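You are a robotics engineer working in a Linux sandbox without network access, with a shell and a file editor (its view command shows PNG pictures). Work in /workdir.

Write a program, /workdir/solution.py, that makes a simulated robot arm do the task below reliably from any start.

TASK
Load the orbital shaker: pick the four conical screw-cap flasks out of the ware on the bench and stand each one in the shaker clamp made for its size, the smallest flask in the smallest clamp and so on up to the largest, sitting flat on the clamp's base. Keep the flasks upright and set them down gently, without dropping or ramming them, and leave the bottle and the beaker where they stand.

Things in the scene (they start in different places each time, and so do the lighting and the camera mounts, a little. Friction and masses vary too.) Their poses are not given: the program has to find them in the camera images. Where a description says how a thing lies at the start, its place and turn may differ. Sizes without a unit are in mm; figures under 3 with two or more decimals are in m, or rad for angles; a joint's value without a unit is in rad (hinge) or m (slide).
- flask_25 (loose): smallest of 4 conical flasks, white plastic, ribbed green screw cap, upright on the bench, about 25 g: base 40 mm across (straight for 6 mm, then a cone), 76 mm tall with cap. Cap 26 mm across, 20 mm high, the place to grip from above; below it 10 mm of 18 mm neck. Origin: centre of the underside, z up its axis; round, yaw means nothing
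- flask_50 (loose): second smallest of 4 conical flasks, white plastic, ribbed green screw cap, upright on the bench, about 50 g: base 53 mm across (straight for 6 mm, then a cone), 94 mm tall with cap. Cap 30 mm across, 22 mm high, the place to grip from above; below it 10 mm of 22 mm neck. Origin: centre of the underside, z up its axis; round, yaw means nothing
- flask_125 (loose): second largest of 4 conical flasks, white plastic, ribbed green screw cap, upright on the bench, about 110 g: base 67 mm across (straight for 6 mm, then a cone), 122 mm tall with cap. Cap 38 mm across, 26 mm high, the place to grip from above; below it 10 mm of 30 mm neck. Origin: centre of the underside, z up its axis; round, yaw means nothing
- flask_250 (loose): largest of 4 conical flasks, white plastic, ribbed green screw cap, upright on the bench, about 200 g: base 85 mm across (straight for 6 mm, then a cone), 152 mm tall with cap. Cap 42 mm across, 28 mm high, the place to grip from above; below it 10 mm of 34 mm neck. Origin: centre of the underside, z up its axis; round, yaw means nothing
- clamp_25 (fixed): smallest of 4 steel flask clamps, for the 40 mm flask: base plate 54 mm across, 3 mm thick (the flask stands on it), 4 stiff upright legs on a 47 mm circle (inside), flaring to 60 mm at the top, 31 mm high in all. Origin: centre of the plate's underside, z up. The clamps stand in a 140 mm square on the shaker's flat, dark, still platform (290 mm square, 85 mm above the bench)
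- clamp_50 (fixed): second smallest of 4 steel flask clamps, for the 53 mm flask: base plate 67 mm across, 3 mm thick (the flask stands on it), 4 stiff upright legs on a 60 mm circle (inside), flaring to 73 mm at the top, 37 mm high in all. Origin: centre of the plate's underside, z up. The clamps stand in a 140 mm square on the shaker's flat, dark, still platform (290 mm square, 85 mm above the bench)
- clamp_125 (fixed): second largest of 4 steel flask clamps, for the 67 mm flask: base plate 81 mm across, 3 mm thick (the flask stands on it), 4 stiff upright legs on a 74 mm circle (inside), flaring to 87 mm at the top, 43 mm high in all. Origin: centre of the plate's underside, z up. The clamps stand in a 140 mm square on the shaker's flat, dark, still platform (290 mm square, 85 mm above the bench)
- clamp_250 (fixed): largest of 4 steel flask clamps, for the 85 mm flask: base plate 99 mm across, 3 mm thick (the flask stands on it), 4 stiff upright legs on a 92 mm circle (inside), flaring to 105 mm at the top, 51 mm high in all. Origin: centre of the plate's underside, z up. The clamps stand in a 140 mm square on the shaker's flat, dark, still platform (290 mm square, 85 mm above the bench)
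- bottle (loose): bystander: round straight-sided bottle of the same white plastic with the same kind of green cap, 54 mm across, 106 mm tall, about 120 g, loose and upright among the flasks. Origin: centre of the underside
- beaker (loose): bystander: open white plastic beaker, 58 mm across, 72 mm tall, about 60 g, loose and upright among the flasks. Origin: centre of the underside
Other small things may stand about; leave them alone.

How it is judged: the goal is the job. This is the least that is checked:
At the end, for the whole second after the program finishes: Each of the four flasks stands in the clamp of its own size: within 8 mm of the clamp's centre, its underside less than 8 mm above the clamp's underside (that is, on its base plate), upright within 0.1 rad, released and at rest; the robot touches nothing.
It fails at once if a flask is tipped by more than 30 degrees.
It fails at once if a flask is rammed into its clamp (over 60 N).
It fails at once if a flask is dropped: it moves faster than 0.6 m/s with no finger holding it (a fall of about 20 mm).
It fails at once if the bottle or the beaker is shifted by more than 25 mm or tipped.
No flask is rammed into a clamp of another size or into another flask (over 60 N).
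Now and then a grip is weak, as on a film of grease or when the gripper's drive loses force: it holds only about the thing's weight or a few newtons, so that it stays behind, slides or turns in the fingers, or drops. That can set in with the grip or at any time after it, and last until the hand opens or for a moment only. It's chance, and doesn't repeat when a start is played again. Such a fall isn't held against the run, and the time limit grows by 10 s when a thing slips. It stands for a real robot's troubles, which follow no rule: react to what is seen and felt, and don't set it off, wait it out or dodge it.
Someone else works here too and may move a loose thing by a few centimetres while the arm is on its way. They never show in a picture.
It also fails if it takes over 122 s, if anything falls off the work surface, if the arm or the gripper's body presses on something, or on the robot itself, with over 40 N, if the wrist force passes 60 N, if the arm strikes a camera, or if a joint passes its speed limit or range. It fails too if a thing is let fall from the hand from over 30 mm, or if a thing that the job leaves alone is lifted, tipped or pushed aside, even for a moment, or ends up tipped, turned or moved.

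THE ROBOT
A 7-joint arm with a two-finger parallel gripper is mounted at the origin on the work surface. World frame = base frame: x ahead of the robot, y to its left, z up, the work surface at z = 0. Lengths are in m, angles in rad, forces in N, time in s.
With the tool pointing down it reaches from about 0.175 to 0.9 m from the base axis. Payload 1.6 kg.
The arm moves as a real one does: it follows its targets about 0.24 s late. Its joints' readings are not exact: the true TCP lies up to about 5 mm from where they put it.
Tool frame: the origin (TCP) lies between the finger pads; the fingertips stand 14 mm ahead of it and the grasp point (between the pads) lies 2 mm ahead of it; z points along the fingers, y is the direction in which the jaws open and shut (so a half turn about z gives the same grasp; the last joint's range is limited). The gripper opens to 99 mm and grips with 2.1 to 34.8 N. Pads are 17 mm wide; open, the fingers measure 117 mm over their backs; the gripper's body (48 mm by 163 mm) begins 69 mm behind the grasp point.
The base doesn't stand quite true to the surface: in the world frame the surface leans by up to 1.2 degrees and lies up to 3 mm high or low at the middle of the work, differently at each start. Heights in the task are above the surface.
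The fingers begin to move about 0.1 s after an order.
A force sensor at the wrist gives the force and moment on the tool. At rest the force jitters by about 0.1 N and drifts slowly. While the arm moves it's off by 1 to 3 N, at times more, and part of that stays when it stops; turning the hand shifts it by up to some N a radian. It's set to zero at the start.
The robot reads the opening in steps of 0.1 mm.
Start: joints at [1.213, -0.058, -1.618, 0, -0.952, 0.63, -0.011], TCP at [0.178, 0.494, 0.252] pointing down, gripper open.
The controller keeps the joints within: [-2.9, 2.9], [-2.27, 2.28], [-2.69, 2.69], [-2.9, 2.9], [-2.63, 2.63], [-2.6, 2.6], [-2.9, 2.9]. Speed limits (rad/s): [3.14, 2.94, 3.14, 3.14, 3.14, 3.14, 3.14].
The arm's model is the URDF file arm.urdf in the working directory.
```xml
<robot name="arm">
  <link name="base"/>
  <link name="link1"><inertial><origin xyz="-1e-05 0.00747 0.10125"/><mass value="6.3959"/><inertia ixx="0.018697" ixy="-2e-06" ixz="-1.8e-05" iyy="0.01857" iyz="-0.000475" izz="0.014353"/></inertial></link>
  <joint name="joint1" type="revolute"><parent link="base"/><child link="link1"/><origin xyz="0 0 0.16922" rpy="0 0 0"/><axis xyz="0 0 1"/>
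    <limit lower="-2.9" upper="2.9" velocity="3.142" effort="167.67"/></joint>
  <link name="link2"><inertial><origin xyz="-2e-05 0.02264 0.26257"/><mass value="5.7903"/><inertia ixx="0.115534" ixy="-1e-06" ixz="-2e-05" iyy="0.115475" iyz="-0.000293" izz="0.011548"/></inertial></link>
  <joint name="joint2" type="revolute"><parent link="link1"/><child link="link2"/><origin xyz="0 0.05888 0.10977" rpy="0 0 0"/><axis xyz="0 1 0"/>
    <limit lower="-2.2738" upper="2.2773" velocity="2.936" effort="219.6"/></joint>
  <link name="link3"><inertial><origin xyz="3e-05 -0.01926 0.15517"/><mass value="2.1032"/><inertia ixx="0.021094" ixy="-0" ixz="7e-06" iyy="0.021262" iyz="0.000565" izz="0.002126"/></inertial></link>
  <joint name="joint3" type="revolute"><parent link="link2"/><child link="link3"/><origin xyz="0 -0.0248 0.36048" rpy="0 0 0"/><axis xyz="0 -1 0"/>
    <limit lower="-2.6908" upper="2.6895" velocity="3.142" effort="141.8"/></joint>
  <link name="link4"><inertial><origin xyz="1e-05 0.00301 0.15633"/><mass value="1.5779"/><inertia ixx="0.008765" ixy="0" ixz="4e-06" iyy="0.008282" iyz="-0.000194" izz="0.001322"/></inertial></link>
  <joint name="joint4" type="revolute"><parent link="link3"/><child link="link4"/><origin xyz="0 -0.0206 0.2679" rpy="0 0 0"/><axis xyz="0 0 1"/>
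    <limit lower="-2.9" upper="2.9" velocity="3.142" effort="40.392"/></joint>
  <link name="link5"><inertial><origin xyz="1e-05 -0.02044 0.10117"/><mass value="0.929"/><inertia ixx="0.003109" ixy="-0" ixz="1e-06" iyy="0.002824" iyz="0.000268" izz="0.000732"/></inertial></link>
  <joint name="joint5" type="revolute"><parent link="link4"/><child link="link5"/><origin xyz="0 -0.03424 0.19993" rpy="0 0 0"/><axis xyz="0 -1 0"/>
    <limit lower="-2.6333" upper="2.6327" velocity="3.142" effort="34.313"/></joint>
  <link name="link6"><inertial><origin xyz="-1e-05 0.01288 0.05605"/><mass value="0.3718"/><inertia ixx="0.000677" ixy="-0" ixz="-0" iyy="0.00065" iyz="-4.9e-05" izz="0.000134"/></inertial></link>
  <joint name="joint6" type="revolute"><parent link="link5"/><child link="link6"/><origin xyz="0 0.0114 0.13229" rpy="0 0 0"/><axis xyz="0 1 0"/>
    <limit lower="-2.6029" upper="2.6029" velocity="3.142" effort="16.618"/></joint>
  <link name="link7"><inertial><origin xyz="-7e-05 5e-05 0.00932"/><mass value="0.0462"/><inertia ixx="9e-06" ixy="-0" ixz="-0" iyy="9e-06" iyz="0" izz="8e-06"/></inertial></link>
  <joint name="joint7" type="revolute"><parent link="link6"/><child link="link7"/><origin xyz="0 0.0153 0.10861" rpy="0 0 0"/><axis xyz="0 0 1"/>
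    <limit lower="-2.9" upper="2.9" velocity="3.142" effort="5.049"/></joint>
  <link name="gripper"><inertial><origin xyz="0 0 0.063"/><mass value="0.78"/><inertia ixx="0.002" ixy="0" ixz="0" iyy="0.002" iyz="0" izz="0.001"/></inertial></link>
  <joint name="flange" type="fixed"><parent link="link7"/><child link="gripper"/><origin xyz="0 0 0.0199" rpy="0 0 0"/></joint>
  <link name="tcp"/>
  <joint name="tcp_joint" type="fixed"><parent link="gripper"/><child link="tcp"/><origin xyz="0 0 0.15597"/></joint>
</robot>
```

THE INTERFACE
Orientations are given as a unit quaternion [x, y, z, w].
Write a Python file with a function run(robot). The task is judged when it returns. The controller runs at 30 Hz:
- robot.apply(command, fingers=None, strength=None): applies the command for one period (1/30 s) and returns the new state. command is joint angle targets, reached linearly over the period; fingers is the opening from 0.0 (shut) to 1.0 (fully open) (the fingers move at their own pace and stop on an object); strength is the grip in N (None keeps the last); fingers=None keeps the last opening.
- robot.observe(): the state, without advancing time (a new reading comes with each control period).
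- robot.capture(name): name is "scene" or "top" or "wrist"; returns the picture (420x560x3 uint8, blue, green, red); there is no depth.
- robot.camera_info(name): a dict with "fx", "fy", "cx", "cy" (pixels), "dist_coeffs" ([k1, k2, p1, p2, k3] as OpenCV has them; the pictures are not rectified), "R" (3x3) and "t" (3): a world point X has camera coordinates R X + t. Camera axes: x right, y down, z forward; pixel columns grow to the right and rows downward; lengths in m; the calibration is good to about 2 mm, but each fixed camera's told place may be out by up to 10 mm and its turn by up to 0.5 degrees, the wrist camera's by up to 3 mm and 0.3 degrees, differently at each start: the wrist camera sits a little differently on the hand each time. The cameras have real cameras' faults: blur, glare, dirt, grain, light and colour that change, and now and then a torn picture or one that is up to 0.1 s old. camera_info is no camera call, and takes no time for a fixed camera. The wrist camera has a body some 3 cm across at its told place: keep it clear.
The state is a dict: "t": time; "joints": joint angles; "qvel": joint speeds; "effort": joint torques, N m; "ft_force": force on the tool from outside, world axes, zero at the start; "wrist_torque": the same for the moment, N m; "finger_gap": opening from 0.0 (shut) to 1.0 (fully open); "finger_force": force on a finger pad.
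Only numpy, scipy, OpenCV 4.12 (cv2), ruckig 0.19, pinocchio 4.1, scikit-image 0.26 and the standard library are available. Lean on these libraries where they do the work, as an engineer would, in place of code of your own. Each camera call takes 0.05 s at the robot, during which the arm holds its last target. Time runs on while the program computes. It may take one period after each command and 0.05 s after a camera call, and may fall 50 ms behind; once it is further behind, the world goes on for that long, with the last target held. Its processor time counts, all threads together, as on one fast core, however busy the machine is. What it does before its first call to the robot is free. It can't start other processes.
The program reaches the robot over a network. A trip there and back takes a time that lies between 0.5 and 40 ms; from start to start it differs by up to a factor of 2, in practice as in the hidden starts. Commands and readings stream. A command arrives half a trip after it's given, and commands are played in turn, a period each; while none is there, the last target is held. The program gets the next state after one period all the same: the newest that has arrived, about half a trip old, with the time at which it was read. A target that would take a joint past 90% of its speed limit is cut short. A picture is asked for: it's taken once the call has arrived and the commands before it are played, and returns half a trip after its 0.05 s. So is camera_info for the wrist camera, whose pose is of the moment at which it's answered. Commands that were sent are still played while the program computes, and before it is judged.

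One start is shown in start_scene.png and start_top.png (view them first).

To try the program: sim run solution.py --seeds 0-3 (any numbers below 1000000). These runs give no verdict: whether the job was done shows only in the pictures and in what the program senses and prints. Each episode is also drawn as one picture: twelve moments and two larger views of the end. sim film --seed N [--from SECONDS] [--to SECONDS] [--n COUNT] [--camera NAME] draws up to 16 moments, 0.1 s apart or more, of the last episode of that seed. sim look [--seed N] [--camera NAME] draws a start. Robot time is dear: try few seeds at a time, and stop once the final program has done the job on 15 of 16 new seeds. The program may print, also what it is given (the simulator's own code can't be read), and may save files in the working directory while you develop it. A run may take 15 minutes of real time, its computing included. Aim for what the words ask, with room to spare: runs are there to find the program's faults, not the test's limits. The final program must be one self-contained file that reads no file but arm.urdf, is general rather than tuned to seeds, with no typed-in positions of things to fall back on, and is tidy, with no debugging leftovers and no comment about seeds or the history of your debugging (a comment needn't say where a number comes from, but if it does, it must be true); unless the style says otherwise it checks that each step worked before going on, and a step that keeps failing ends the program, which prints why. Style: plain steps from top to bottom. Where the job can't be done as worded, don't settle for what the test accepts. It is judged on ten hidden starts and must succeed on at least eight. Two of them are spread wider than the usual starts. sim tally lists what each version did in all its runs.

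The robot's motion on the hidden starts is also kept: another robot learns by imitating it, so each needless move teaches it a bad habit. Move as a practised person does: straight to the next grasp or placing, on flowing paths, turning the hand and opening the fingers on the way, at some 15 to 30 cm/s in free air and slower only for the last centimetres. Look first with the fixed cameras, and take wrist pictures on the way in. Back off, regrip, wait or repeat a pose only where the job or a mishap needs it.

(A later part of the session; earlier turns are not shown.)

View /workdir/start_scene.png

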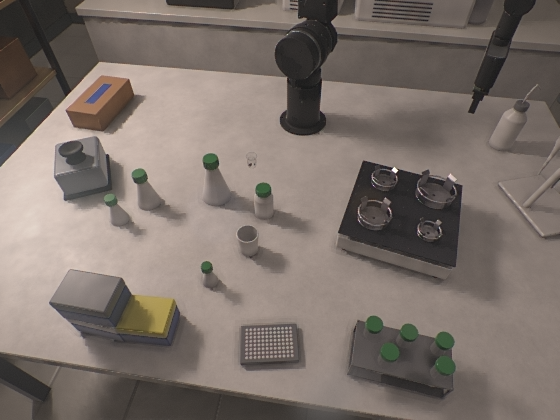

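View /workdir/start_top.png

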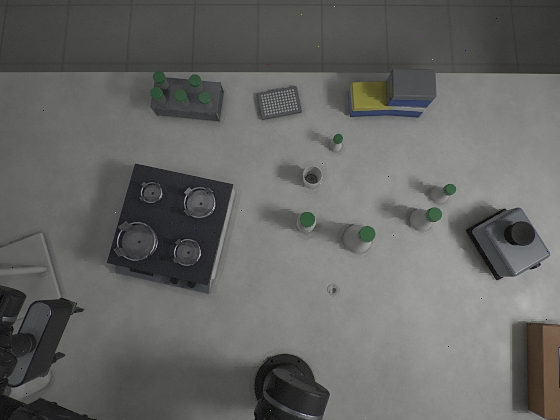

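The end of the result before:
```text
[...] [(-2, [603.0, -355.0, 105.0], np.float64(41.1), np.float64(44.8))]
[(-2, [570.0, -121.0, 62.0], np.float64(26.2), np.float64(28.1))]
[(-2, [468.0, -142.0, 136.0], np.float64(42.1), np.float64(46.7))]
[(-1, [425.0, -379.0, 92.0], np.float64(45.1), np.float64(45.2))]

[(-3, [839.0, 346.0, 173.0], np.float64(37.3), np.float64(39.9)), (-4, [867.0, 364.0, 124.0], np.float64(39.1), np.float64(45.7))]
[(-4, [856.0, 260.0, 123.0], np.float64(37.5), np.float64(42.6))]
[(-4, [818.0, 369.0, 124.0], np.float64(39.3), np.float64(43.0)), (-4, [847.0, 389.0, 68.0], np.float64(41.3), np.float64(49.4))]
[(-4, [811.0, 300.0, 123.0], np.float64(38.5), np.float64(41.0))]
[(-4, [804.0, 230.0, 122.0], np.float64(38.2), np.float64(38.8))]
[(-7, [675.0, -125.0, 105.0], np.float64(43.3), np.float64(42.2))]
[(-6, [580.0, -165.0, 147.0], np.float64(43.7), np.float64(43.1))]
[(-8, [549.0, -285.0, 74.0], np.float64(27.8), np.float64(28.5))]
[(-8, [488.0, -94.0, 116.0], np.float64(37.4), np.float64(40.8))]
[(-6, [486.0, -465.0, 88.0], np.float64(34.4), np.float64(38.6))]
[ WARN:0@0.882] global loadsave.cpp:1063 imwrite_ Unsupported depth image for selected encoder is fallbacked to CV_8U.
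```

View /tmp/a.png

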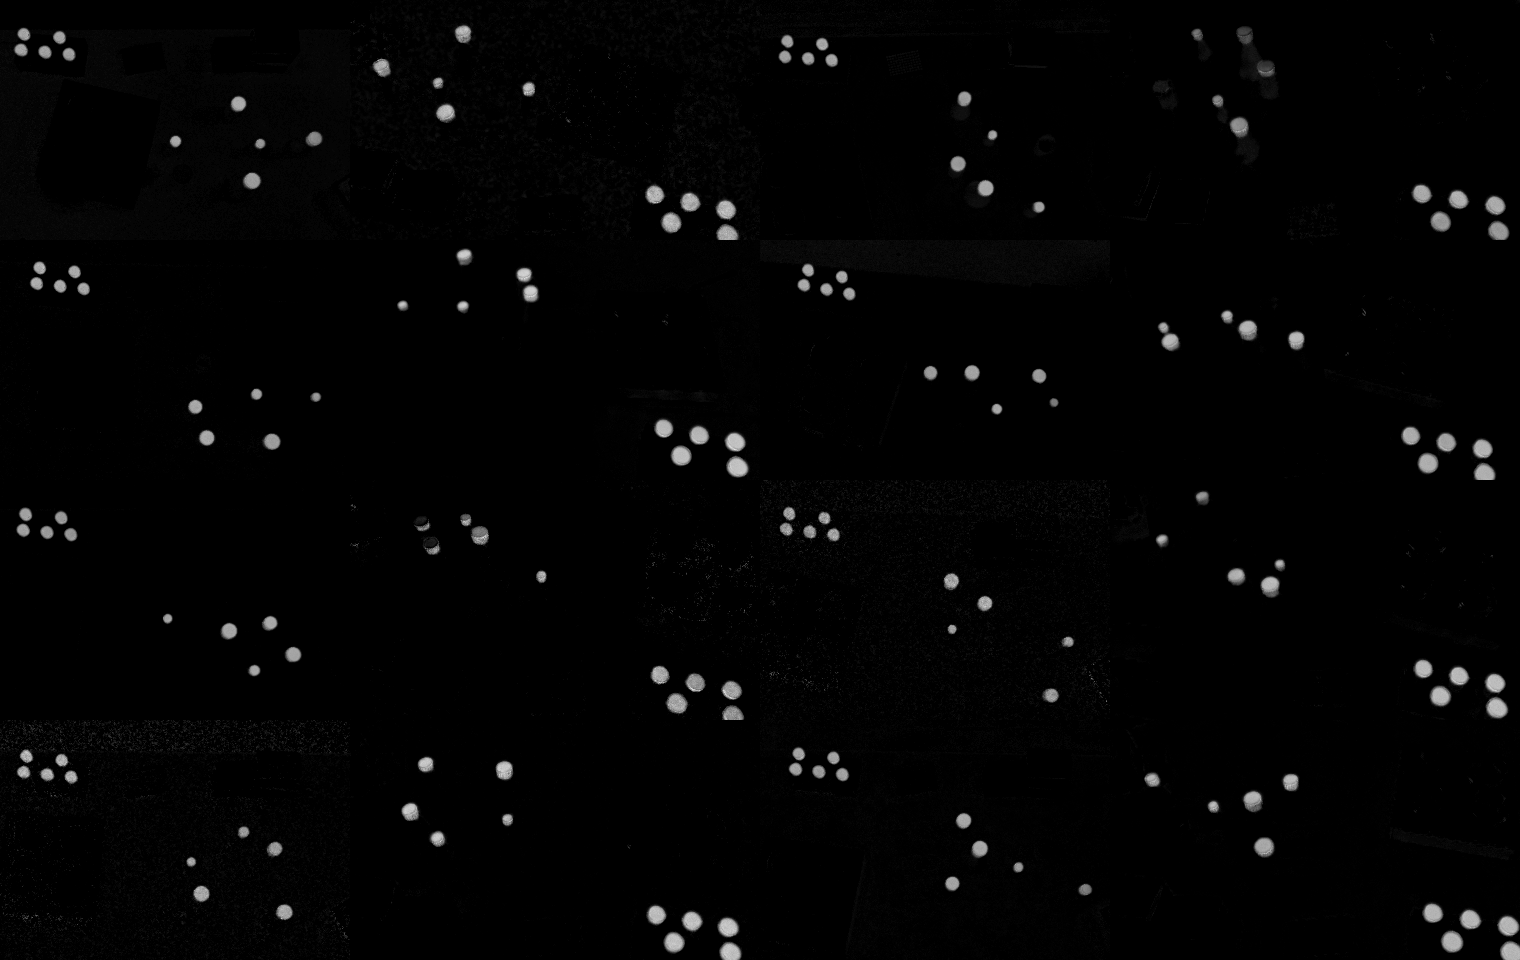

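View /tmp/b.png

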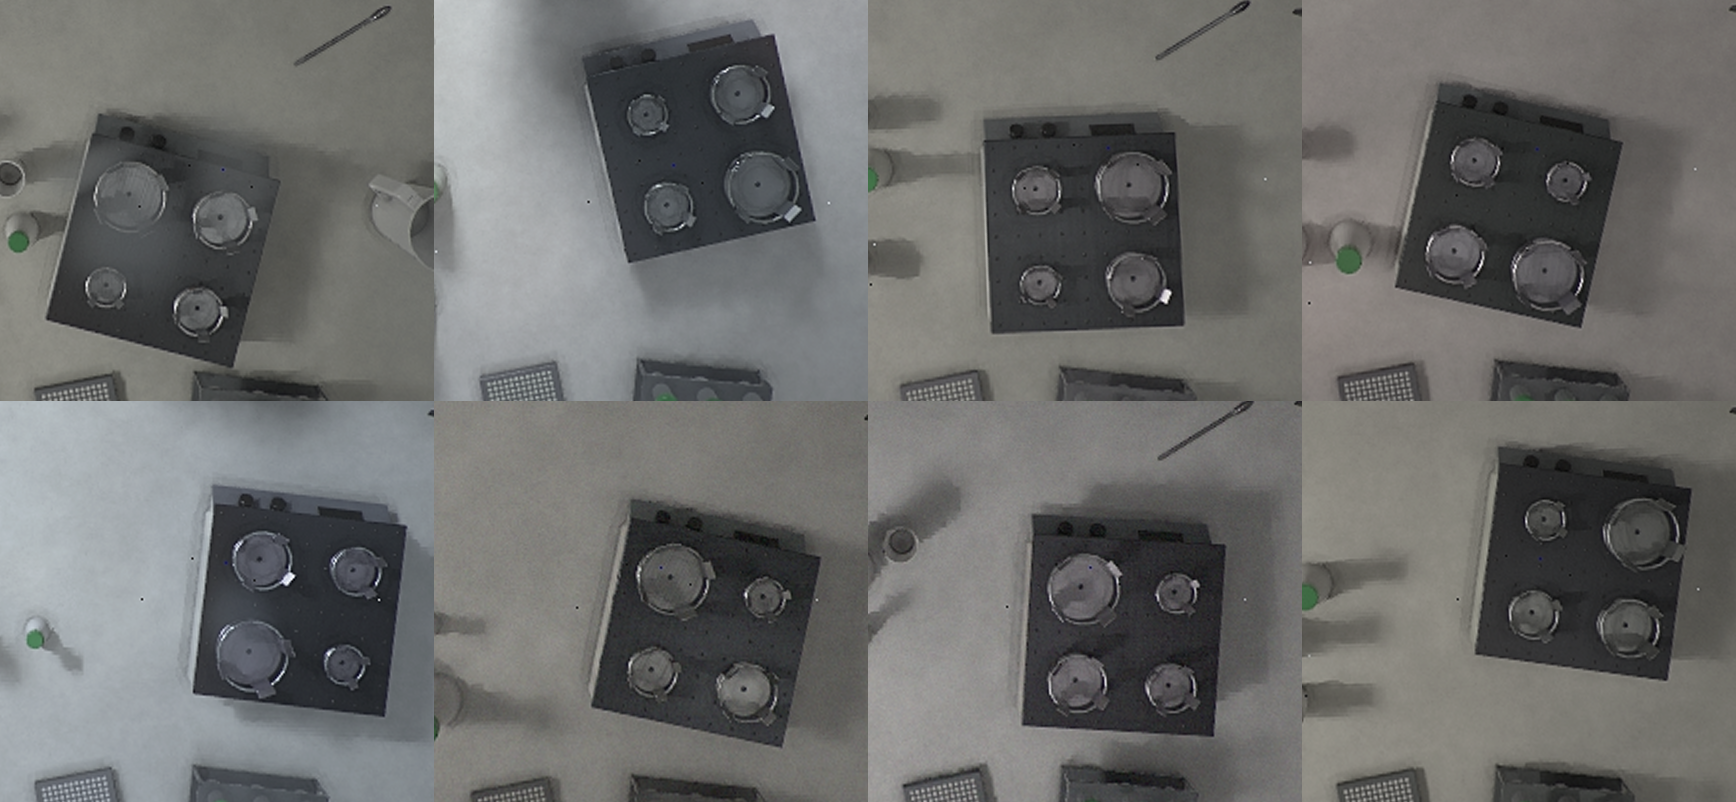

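```bash
cd /workdir; cat > a_head.py <<'E'
"""Load the orbital shaker: stand four conical flasks in the clamps of their sizes."""
import itertools
from collections import namedtuple

import cv2
import numpy as np
import pinocchio as pin
from scipy.ndimage import map_coordinates, maximum_filter
from scipy.optimize import least_squares, linear_sum_assignment

cv2.setNumThreads(1)

# ---------------------------------------------------------------- the things (m, N)

Ware = namedtuple("Ware", "name radius height cap_radius cap_height weight clamp_height")
FLASKS = [  # largest first: then nothing still on the bench reaches up to the gripper's body
    Ware("flask_250", 0.0425, 0.152, 0.021, 0.028, 1.96, 0.051),
    Ware("flask_125", 0.0335, 0.122, 0.019, 0.026, 1.08, 0.043),
    Ware("flask_50", 0.0265, 0.094, 0.015, 0.022, 0.49, 0.037),
    Ware("flask_25", 0.020, 0.076, 0.013, 0.020, 0.25, 0.031),
]
BOTTLE = Ware("bottle", 0.027, 0.106, 0.020, 0.020, 1.18, None)
BEAKER = Ware("beaker", 0.029, 0.072, None, None, 0.59, None)
PLATE_TOP = 0.088       # a clamp's base plate above the bench
PLATE_MARGIN = 0.007    # the plate's radius less its flask's
CLAMP_PITCH = 0.140

PERIOD = 1 / 30
FULL_OPENING = 0.099
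FINGERTIP = 0.014       # ahead of the TCP
UP = np.array([0.0, 0.0, 1.0])


class StepFailed(Exception):
    """A step that cannot be made to work; its text says why."""


# ---------------------------------------------------------------- cameras

class View:
    """A picture with the pose and lens of the camera that took it."""

    def __init__(self, image, info, R=None, t=None):
        self.image = image
        self.K = np.array([[info["fx"], 0, info["cx"]], [0, info["fy"], info["cy"]], [0, 0, 1]])
        self.dist = np.asarray(info["dist_coeffs"], float)
        self.R = np.asarray(info["R"] if R is None else R, float)
        self.t = np.asarray(info["t"] if t is None else t, float)
        self.eye = -self.R.T @ self.t

    def project(self, points):
        points = np.asarray(points, float)
        pixels = cv2.projectPoints(points.reshape(-1, 3), cv2.Rodrigues(self.R)[0], self.t, self.K, self.dist)[0]
        return pixels.reshape(points.shape[:-1] + (2,))

    def rays(self, pixels):
        flat = cv2.undistortPoints(np.asarray(pixels, float).reshape(-1, 1, 2), self.K, self.dist)[:, 0]
        return np.c_[flat, np.ones(len(flat))] @ self.R

    def on_plane(self, pixels, z):
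        """Where the pixels' rays meet the level plane at height z."""
        rays = self.rays(pixels)
        return self.eye + rays * ((z - self.eye[2]) / rays[:, 2:])

    def plan(self, channel, corner, step, shape):
        """The channel redrawn on the level plane through corner: rows along x, columns along y."""
        H = np.c_[self.R[:, 1] * step, self.R[:, 0] * step, self.R @ corner + self.t]
        maps = cv2.initUndistortRectifyMap(self.K, self.dist, np.linalg.inv(H), np.eye(3), shape[::-1], cv2.CV_32FC1)
        return cv2.remap(channel, *maps, cv2.INTER_LINEAR, borderMode=cv2.BORDER_REPLICATE)


def greenness(image):
    """How green each pixel is, whatever the light's colour: about 0.35 on a cap, 0 elsewhere."""
    cast = np.median(image[::8, ::8].reshape(-1, 3), axis=0) + 1.0
    b, g, r = cv2.split(image.astype(np.float32) * np.float32(cast.mean() / cast))
    return (g - np.maximum(r, b)) / (g + 20)


def brightness(image):
    return np.log(cv2.cvtColor(image, cv2.COLOR_BGR2GRAY).astype(np.float32) + 10)


def circle(centre, radius, count=48):
    angle = np.linspace(0, 2 * np.pi, count, endpoint=False)
    return centre + radius * np.c_[np.cos(angle), np.sin(angle), np.zeros(count)]


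def sample(channel, pixels):
    return map_coordinates(channel, [pixels[..., 1], pixels[..., 0]], order=1, mode="nearest")


def ring(inner, outer, step):
    """A kernel that averages over an annulus."""
    n = int(outer / step) + 2
    r = np.hypot(*np.mgrid[-n:n + 1, -n:n + 1])
    kernel = np.clip(r - inner / step + 0.5, 0, 1) * np.clip(outer / step - r + 0.5, 0, 1)
    return np.float32(kernel / kernel.sum())


def ring_mean(plan, inner, outer, step):
    return cv2.filter2D(plan, -1, ring(inner, outer, step), borderType=cv2.BORDER_REPLICATE)


def cap_outline(view, ware, foot, count=48):
    """Points round the silhouette of the cap of ware standing at foot, and their outward normals (pixels)."""
    rims = view.project([circle(foot + UP * z, ware.cap_radius) for z in (ware.height, ware.height - ware.cap_height)])
    rims = rims.reshape(-1, 2)
    normals = circle(np.zeros(3), 1.0, count)[:, :2]
    return rims[np.argmax(normals @ rims.T, axis=1)], normals


# ---------------------------------------------------------------- looking with the fixed cameras

def fixed_view(robot, name):
    """The median of three pictures, which drops grain and a torn picture."""
    a, b, c = (robot.capture(name) for _ in range(3))
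    return View(np.maximum(np.minimum(a, b), np.minimum(np.maximum(a, b), c)), robot.camera_info(name))


def green_blobs(view):
    """Centre and area (pixels) of each green patch."""
    green = greenness(view.image)
    mask = cv2.morphologyEx(np.uint8(green > 0.14), cv2.MORPH_OPEN, np.ones((3, 3), np.uint8))
    count, labels, stats, _ = cv2.connectedComponentsWithStats(mask)
    blobs = []
    for k in range(1, count):
        x, y, w, h, area = stats[k]
        if area < 20 or min(x, y) < 3:
            continue
        box = np.s_[y - 3:y + h + 3, x - 3:x + w + 3]
        own = labels[box] == k
        level = np.percentile(green[box][own], 70)
        cover = np.clip((green[box] / level - 0.2) / 0.6, 0, 1) * cv2.dilate(np.uint8(own), np.ones((3, 3), np.uint8))
        m = cv2.moments(np.float32(cover))
        blobs.append((np.array([x - 3 + m["m10"] / m["m00"], y - 3 + m["m01"] / m["m00"]]), m["m00"]))
    return blobs


def blob_as(view, blob, ware, floor=0.0):
    """Where ware stands if the blob is its cap, and the log of the blob's width over the width it should have."""
    pixel, area = blob
    middle = ware.height - ware.cap_height / 2
    foot = view.on_plane(pixel, floor + middle)[0] - UP * middle
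    outline, _ = cap_outline(view, ware, foot)
    return foot, 0.5 * np.log(area / cv2.contourArea(np.float32(outline)))


def find_capped_ware(top, scene):
    """The feet of the flasks and the bottle. The top camera gives each cap's bearing and width, the scene
    camera its height; the two calibrations' disagreement is searched as a shift of the scene picture."""
    kinds = FLASKS + [BOTTLE]
    blobs = green_blobs(top)
    if len(blobs) < len(kinds):
        raise StepFailed(f"the top camera shows only {len(blobs)} green caps")
    green = np.clip(cv2.GaussianBlur(greenness(scene.image), (0, 0), 0.7), 0, 0.3) / 0.3
    shifts = np.mgrid[-14:15, -14:15].transpose(1, 2, 0)[:, :, None, :]
    feet = np.zeros((len(blobs), len(kinds), 3))
    cost = np.zeros((len(blobs), len(kinds)) + shifts.shape[:2])
    for (i, blob), (j, ware) in itertools.product(enumerate(blobs), enumerate(kinds)):
        feet[i, j], misfit = blob_as(top, blob, ware)
        cost[i, j] = min(misfit ** 2 / 0.02, 3.0)
        if abs(misfit) < 0.25:
            points, normals = cap_outline(scene, ware, feet[i, j], 24)
            edge = sample(green, points - 1.2 * normals + shifts) - sample(green, points + 1.2 * normals + shifts)
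            cost[i, j] -= 2 * maximum_filter(edge.mean(axis=2), 3)
    # Tubes in a rack have green caps too, but stand closer together than flasks do.
    spots = feet[:, -1, :2]
    nearest = np.sort(np.linalg.norm(spots[:, None] - spots, axis=2), axis=1)[:, 1]
    cost[nearest < 0.072] += 1.0
    options = []
    for table in cost.reshape(len(blobs), len(kinds), -1).transpose(2, 1, 0):
        rows, chosen = linear_sum_assignment(table)
        options.append((table[rows, chosen].sum(), tuple(chosen)))
    total, chosen = min(options)
    print('DBG ware', round(total,2), [(round(t,2),c) for t,c in [min(o for o in options if o[1]!=chosen)]], chosen, [round(blob_as(top,blobs[i],kinds[j])[1],3) for j,i in enumerate(chosen)])
    if total > -2.0:
        raise StepFailed("the green caps in the pictures do not match four flasks and a bottle")
    return {ware: feet[i, j] for (j, ware), i in zip(enumerate(kinds), chosen)}


def find_beaker(top, others):
    """The beaker's foot: a bright rim round a darker inside, among the other ware."""
    step, reach = 0.002, 0.38
    middle = np.mean(others, axis=0)
    corner = np.array([middle[0] - reach, middle[1] - reach, BEAKER.height])
    size = int(2 * reach / step)
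    plan = top.plan(brightness(top.image), corner, step, (size, size))
    # Every eighth of the rim must show, so that the edge of something else does not count.
    contrast = []
    for direction in circle(np.zeros(3), 1.0, 16)[:, :2]:
        rim, inside = (np.roll(plan, -np.round(direction * r / step).astype(int), (0, 1)) for r in (0.028, 0.022))
        contrast.append(np.clip(rim - inside, -0.1, 0.15))
    score = np.mean(contrast, axis=0)
    score[ring_mean(plan, 0.034, 0.044, step) < np.median(plan) - 0.4] = 0
    cell = np.unravel_index(np.argmax(score), score.shape)
    print('DBG beaker', score.max(), np.max(np.where(np.hypot(*(np.mgrid[:size,:size]-np.array(cell)[:,None,None]))>15,score,0)))
    return np.append(corner[:2] + step * np.array(cell), 0.0)


def find_clamps(top):
    """The middle of each clamp's plate: four bright discs on a dark ground, at the corners of a square."""
    step, corner, shape = 0.003, np.array([0.05, -0.75, PLATE_TOP]), (310, 500)
    plan = top.plan(brightness(top.image), corner, step, shape)
    discs = []
    for flask in FLASKS:
        r = flask.radius + PLATE_MARGIN
        discs.append(ring_mean(plan, r - 0.009, r - 0.001, step) - ring_mean(plan, r + 0.003, r + 0.011, step))
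    any_disc = np.max(discs, axis=0)
    options = []
    for turn in np.radians(np.arange(0, 90, 2)):
        angles = turn + np.pi / 2 * np.arange(4)
        arms = np.round(np.c_[np.cos(angles), np.sin(angles)] * CLAMP_PITCH / np.sqrt(2) / step).astype(int)
        four = np.array([np.roll(any_disc, -arm, (0, 1)) for arm in arms])
        score = four.min(axis=0) + four.mean(axis=0)
        options.append((score.max(), np.unravel_index(np.argmax(score), shape) + arms))
    score, cells = max(options, key=lambda option: option[0])
    table = np.array([[maximum_filter(disc, 3)[tuple(cell)] for cell in cells] for disc in discs])
    print('DBG clamps',score,table.round(2).tolist())
    if score < 0.25:
        raise StepFailed("the top camera does not show the shaker's four clamps")
    _, order = linear_sum_assignment(-table)
    return {flask: corner + step * np.append(cells[k], 0) for flask, k in zip(FLASKS, order)}

E
cat > t1.py <<'E'
import pickle,glob,time
exec(open('a_head.py').read())
ims=[]
for f in sorted(glob.glob('d/g*.pkl')):
    d=pickle.load(open(f,'rb'))
    T,S=[View(np.median(d[n],0).astype(np.uint8),d[n+'_i']) for n in('top','scene')]
    t=time.time();w=find_capped_ware(T,S);t1=time.time();b=find_beaker(T,list(w.values()));t2=time.time();c=find_clamps(T);print(t1-t,t2-t1,time.time()-t2)
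    im=cv2.resize(T.image,None,fx=2,fy=2)
    for k,p in list(w.items())+[(BEAKER,b)]+list(c.items()):
        cv2.polylines(im,[np.int32(T.project(circle(p,k.radius))*2+.5)],True,(0,0,255));cv2.putText(im,k.name[-3:],np.int32(T.project(p)*2),0,.5,(255,0,0))
    ims.append(im[220:620,160:980])
cv2.imwrite('/tmp/a.png',np.vstack([np.hstack(ims[i:i+2]) for i in range(0,8,2)]))
E
python t1.py
```

View /tmp/a.png

```text
DBG ware -3.42 [(np.float64(-1.38), (np.int64(9), np.int64(5), np.int64(7), np.int64(8), np.int64(6)))] (np.int64(9), np.int64(6), np.int64(7), np.int64(8), np.int64(5)) [np.float64(-0.076), np.float64(-0.095), np.float64(-0.066), np.float64(-0.078), np.float64(-0.044)]
DBG beaker 0.15 0.15
DBG clamps 0.43720996 [[-0.009999999776482582, 0.20999999344348907, 0.20999999344348907, 0.0], [0.3700000047683716, 0.1899999976158142, 0.1599999964237213, 0.12999999523162842], [0.3100000023841858, 0.1899999976158142, 0.05999999865889549, 0.27000001072883606], [0.25, 0.1599999964237213, 0.03999999910593033, 0.1599999964237213]]
0.06281852722167969 0.029382944107055664 0.10340094566345215
DBG ware -1.13 [(np.float64(-0.63), (np.int64(8), np.int64(7), np.int64(1), np.int64(9), np.int64(5)))] (np.int64(8), np.int64(5), np.int64(9), np.int64(6), np.int64(7)) [np.float64(-0.074), np.float64(-0.068), np.float64(-0.114), np.float64(-0.091), np.float64(0.005)]
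Traceback (most recent call last):
  File "/workdir/t1.py", line 7, in <module>
    t=time.time();w=find_capped_ware(T,S);t1=time.time();b=find_beaker(T,list(w.values()));t2=time.time();c=find_clamps(T);print(t1-t,t2-t1,time.time()-t2)
                    ~~~~~~~~~~~~~~~~^^^^^
  File "<string>", line 177, in find_capped_ware
StepFailed: the green caps in the pictures do not match four flasks and a bottle
```

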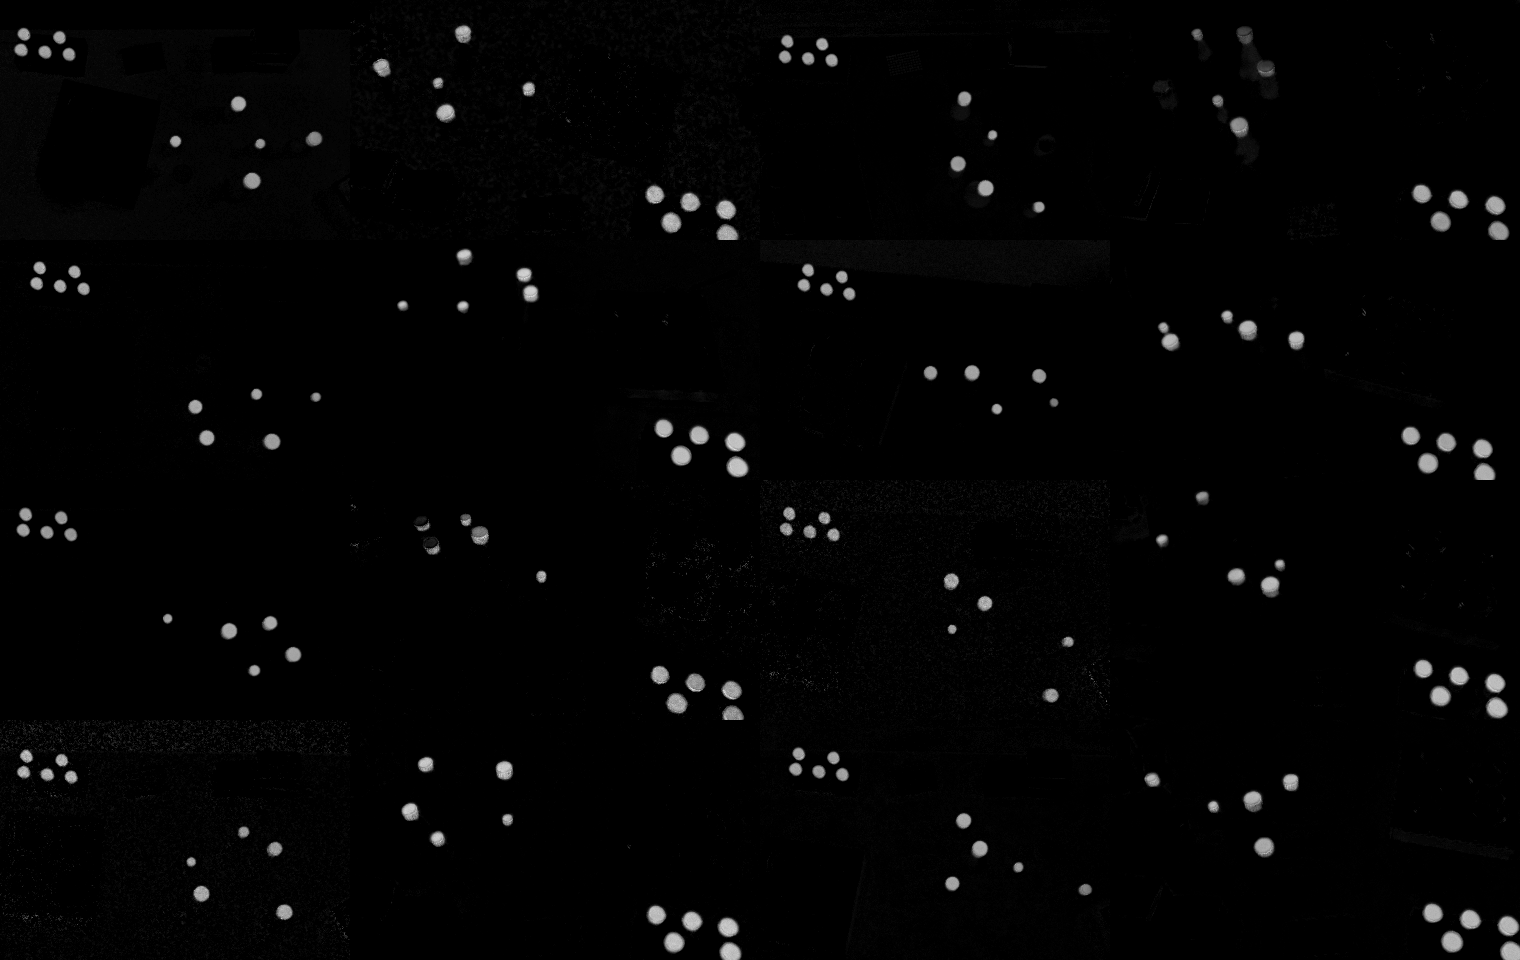

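```bash
cd /workdir; sed -i 's/if total > -2.0/if total > 0/' a_head.py; python - <<'E'
import re
s=open('a_head.py').read()
s=s.replace("points - 1.2 * normals","points - 2.2 * normals").replace("points + 1.2 * normals","points + 1.4 * normals")
s=s.replace("(green[box] / level - 0.2) / 0.6","(green[box] / level - 0.1) / 0.5")
s=s.replace("print('DBG clamps',score,table.round(2).tolist())","print('DBG clamps',score,sorted([round(float(sum(table[i,p[i]] for i in range(4))),2) for p in itertools.permutations(range(4))])[-3:])")
s=s.replace("[(round(t,2),c) for t,c in [min(o for o in options if o[1]!=chosen)]], chosen, [round(blob_as(top,blobs[i],kinds[j])[1],3) for j,i in enumerate(chosen)])","min([o[0] for o in options if o[1]!=chosen]+[0]), np.array(chosen), np.array([round(blob_as(top,blobs[i],kinds[j])[1],3) for j,i in enumerate(chosen)]))")
open('a_head.py','w').write(s)
E
python t1.py
```

View /tmp/a.png

```text
DBG ware -6.8 -3.709984983946627 [9 6 7 8 5] [-0.036 -0.049 -0.016 -0.019  0.001]
DBG beaker 0.15 0.15
DBG clamps 0.43720996 [0.91, 0.93, 1.01]
0.06063652038574219 0.0216677188873291 0.10244297981262207
DBG ware -3.7 -2.2009760068540736 [8 5 9 6 7] [-0.032 -0.022 -0.058 -0.026  0.044]
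DBG beaker 0.14350294 0.124211684
DBG clamps 0.5468551 [1.12, 1.16, 1.2]
0.05714559555053711 0.013770103454589844 0.09992742538452148
DBG ware -6.03 -3.0952703820381817 [9 7 5 6 8] [-0.059 -0.032 -0.058 -0.099  0.026]
DBG beaker 0.15 0.13908683
DBG clamps 0.60291624 [1.15, 1.16, 1.29]
0.05635404586791992 0.012571334838867188 0.10223269462585449
DBG ware -4.08 -2.3762213207540848 [5 6 9 8 7] [-0.079 -0.054 -0.094 -0.171 -0.075]
DBG beaker 0.15 0.14991736
DBG clamps 0.69108355 [1.4, 1.44, 1.47]
0.05806589126586914 0.012839317321777344 0.1011343002319336
DBG ware -4.73 -3.5193836513855974 [7 6 9 5 8] [-0.057 -0.072 -0.056 -0.028 -0.019]
DBG beaker 0.15 0.14821474
DBG clamps 0.61744905 [1.15, 1.16, 1.34]
0.05639529228210449 0.013121366500854492 0.09669208526611328
DBG ware -3.89 -2.408137561208608 [5 9 8 7 6] [-0.062 -0.084 -0.12  -0.06   0.002]
DBG beaker 0.15 0.15
DBG clamps 0.7212169 [1.28, 1.46, 1.58]
0.057298898696899414 0.014878273010253906 0.10139083862304688
DBG ware -7.41 -4.7226936910869775 [8 6 5 7 9] [-0.039 -0.06  -0.036 -0.041  0.005]
DBG beaker 0.14994472 0.14928666
DBG clamps 0.72278 [1.31, 1.43, 1.53]
0.058063507080078125 0.014016866683959961 0.10309815406799316
DBG ware -6.83 -3.6187229198680666 [6 8 9 7 5] [-0.049 -0.038 -0.032 -0.017  0.014]
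DBG beaker 0.15 0.15
DBG clamps 0.70088124 [1.31, 1.47, 1.51]
0.05604052543640137 0.013563871383666992 0.10080766677856445
```

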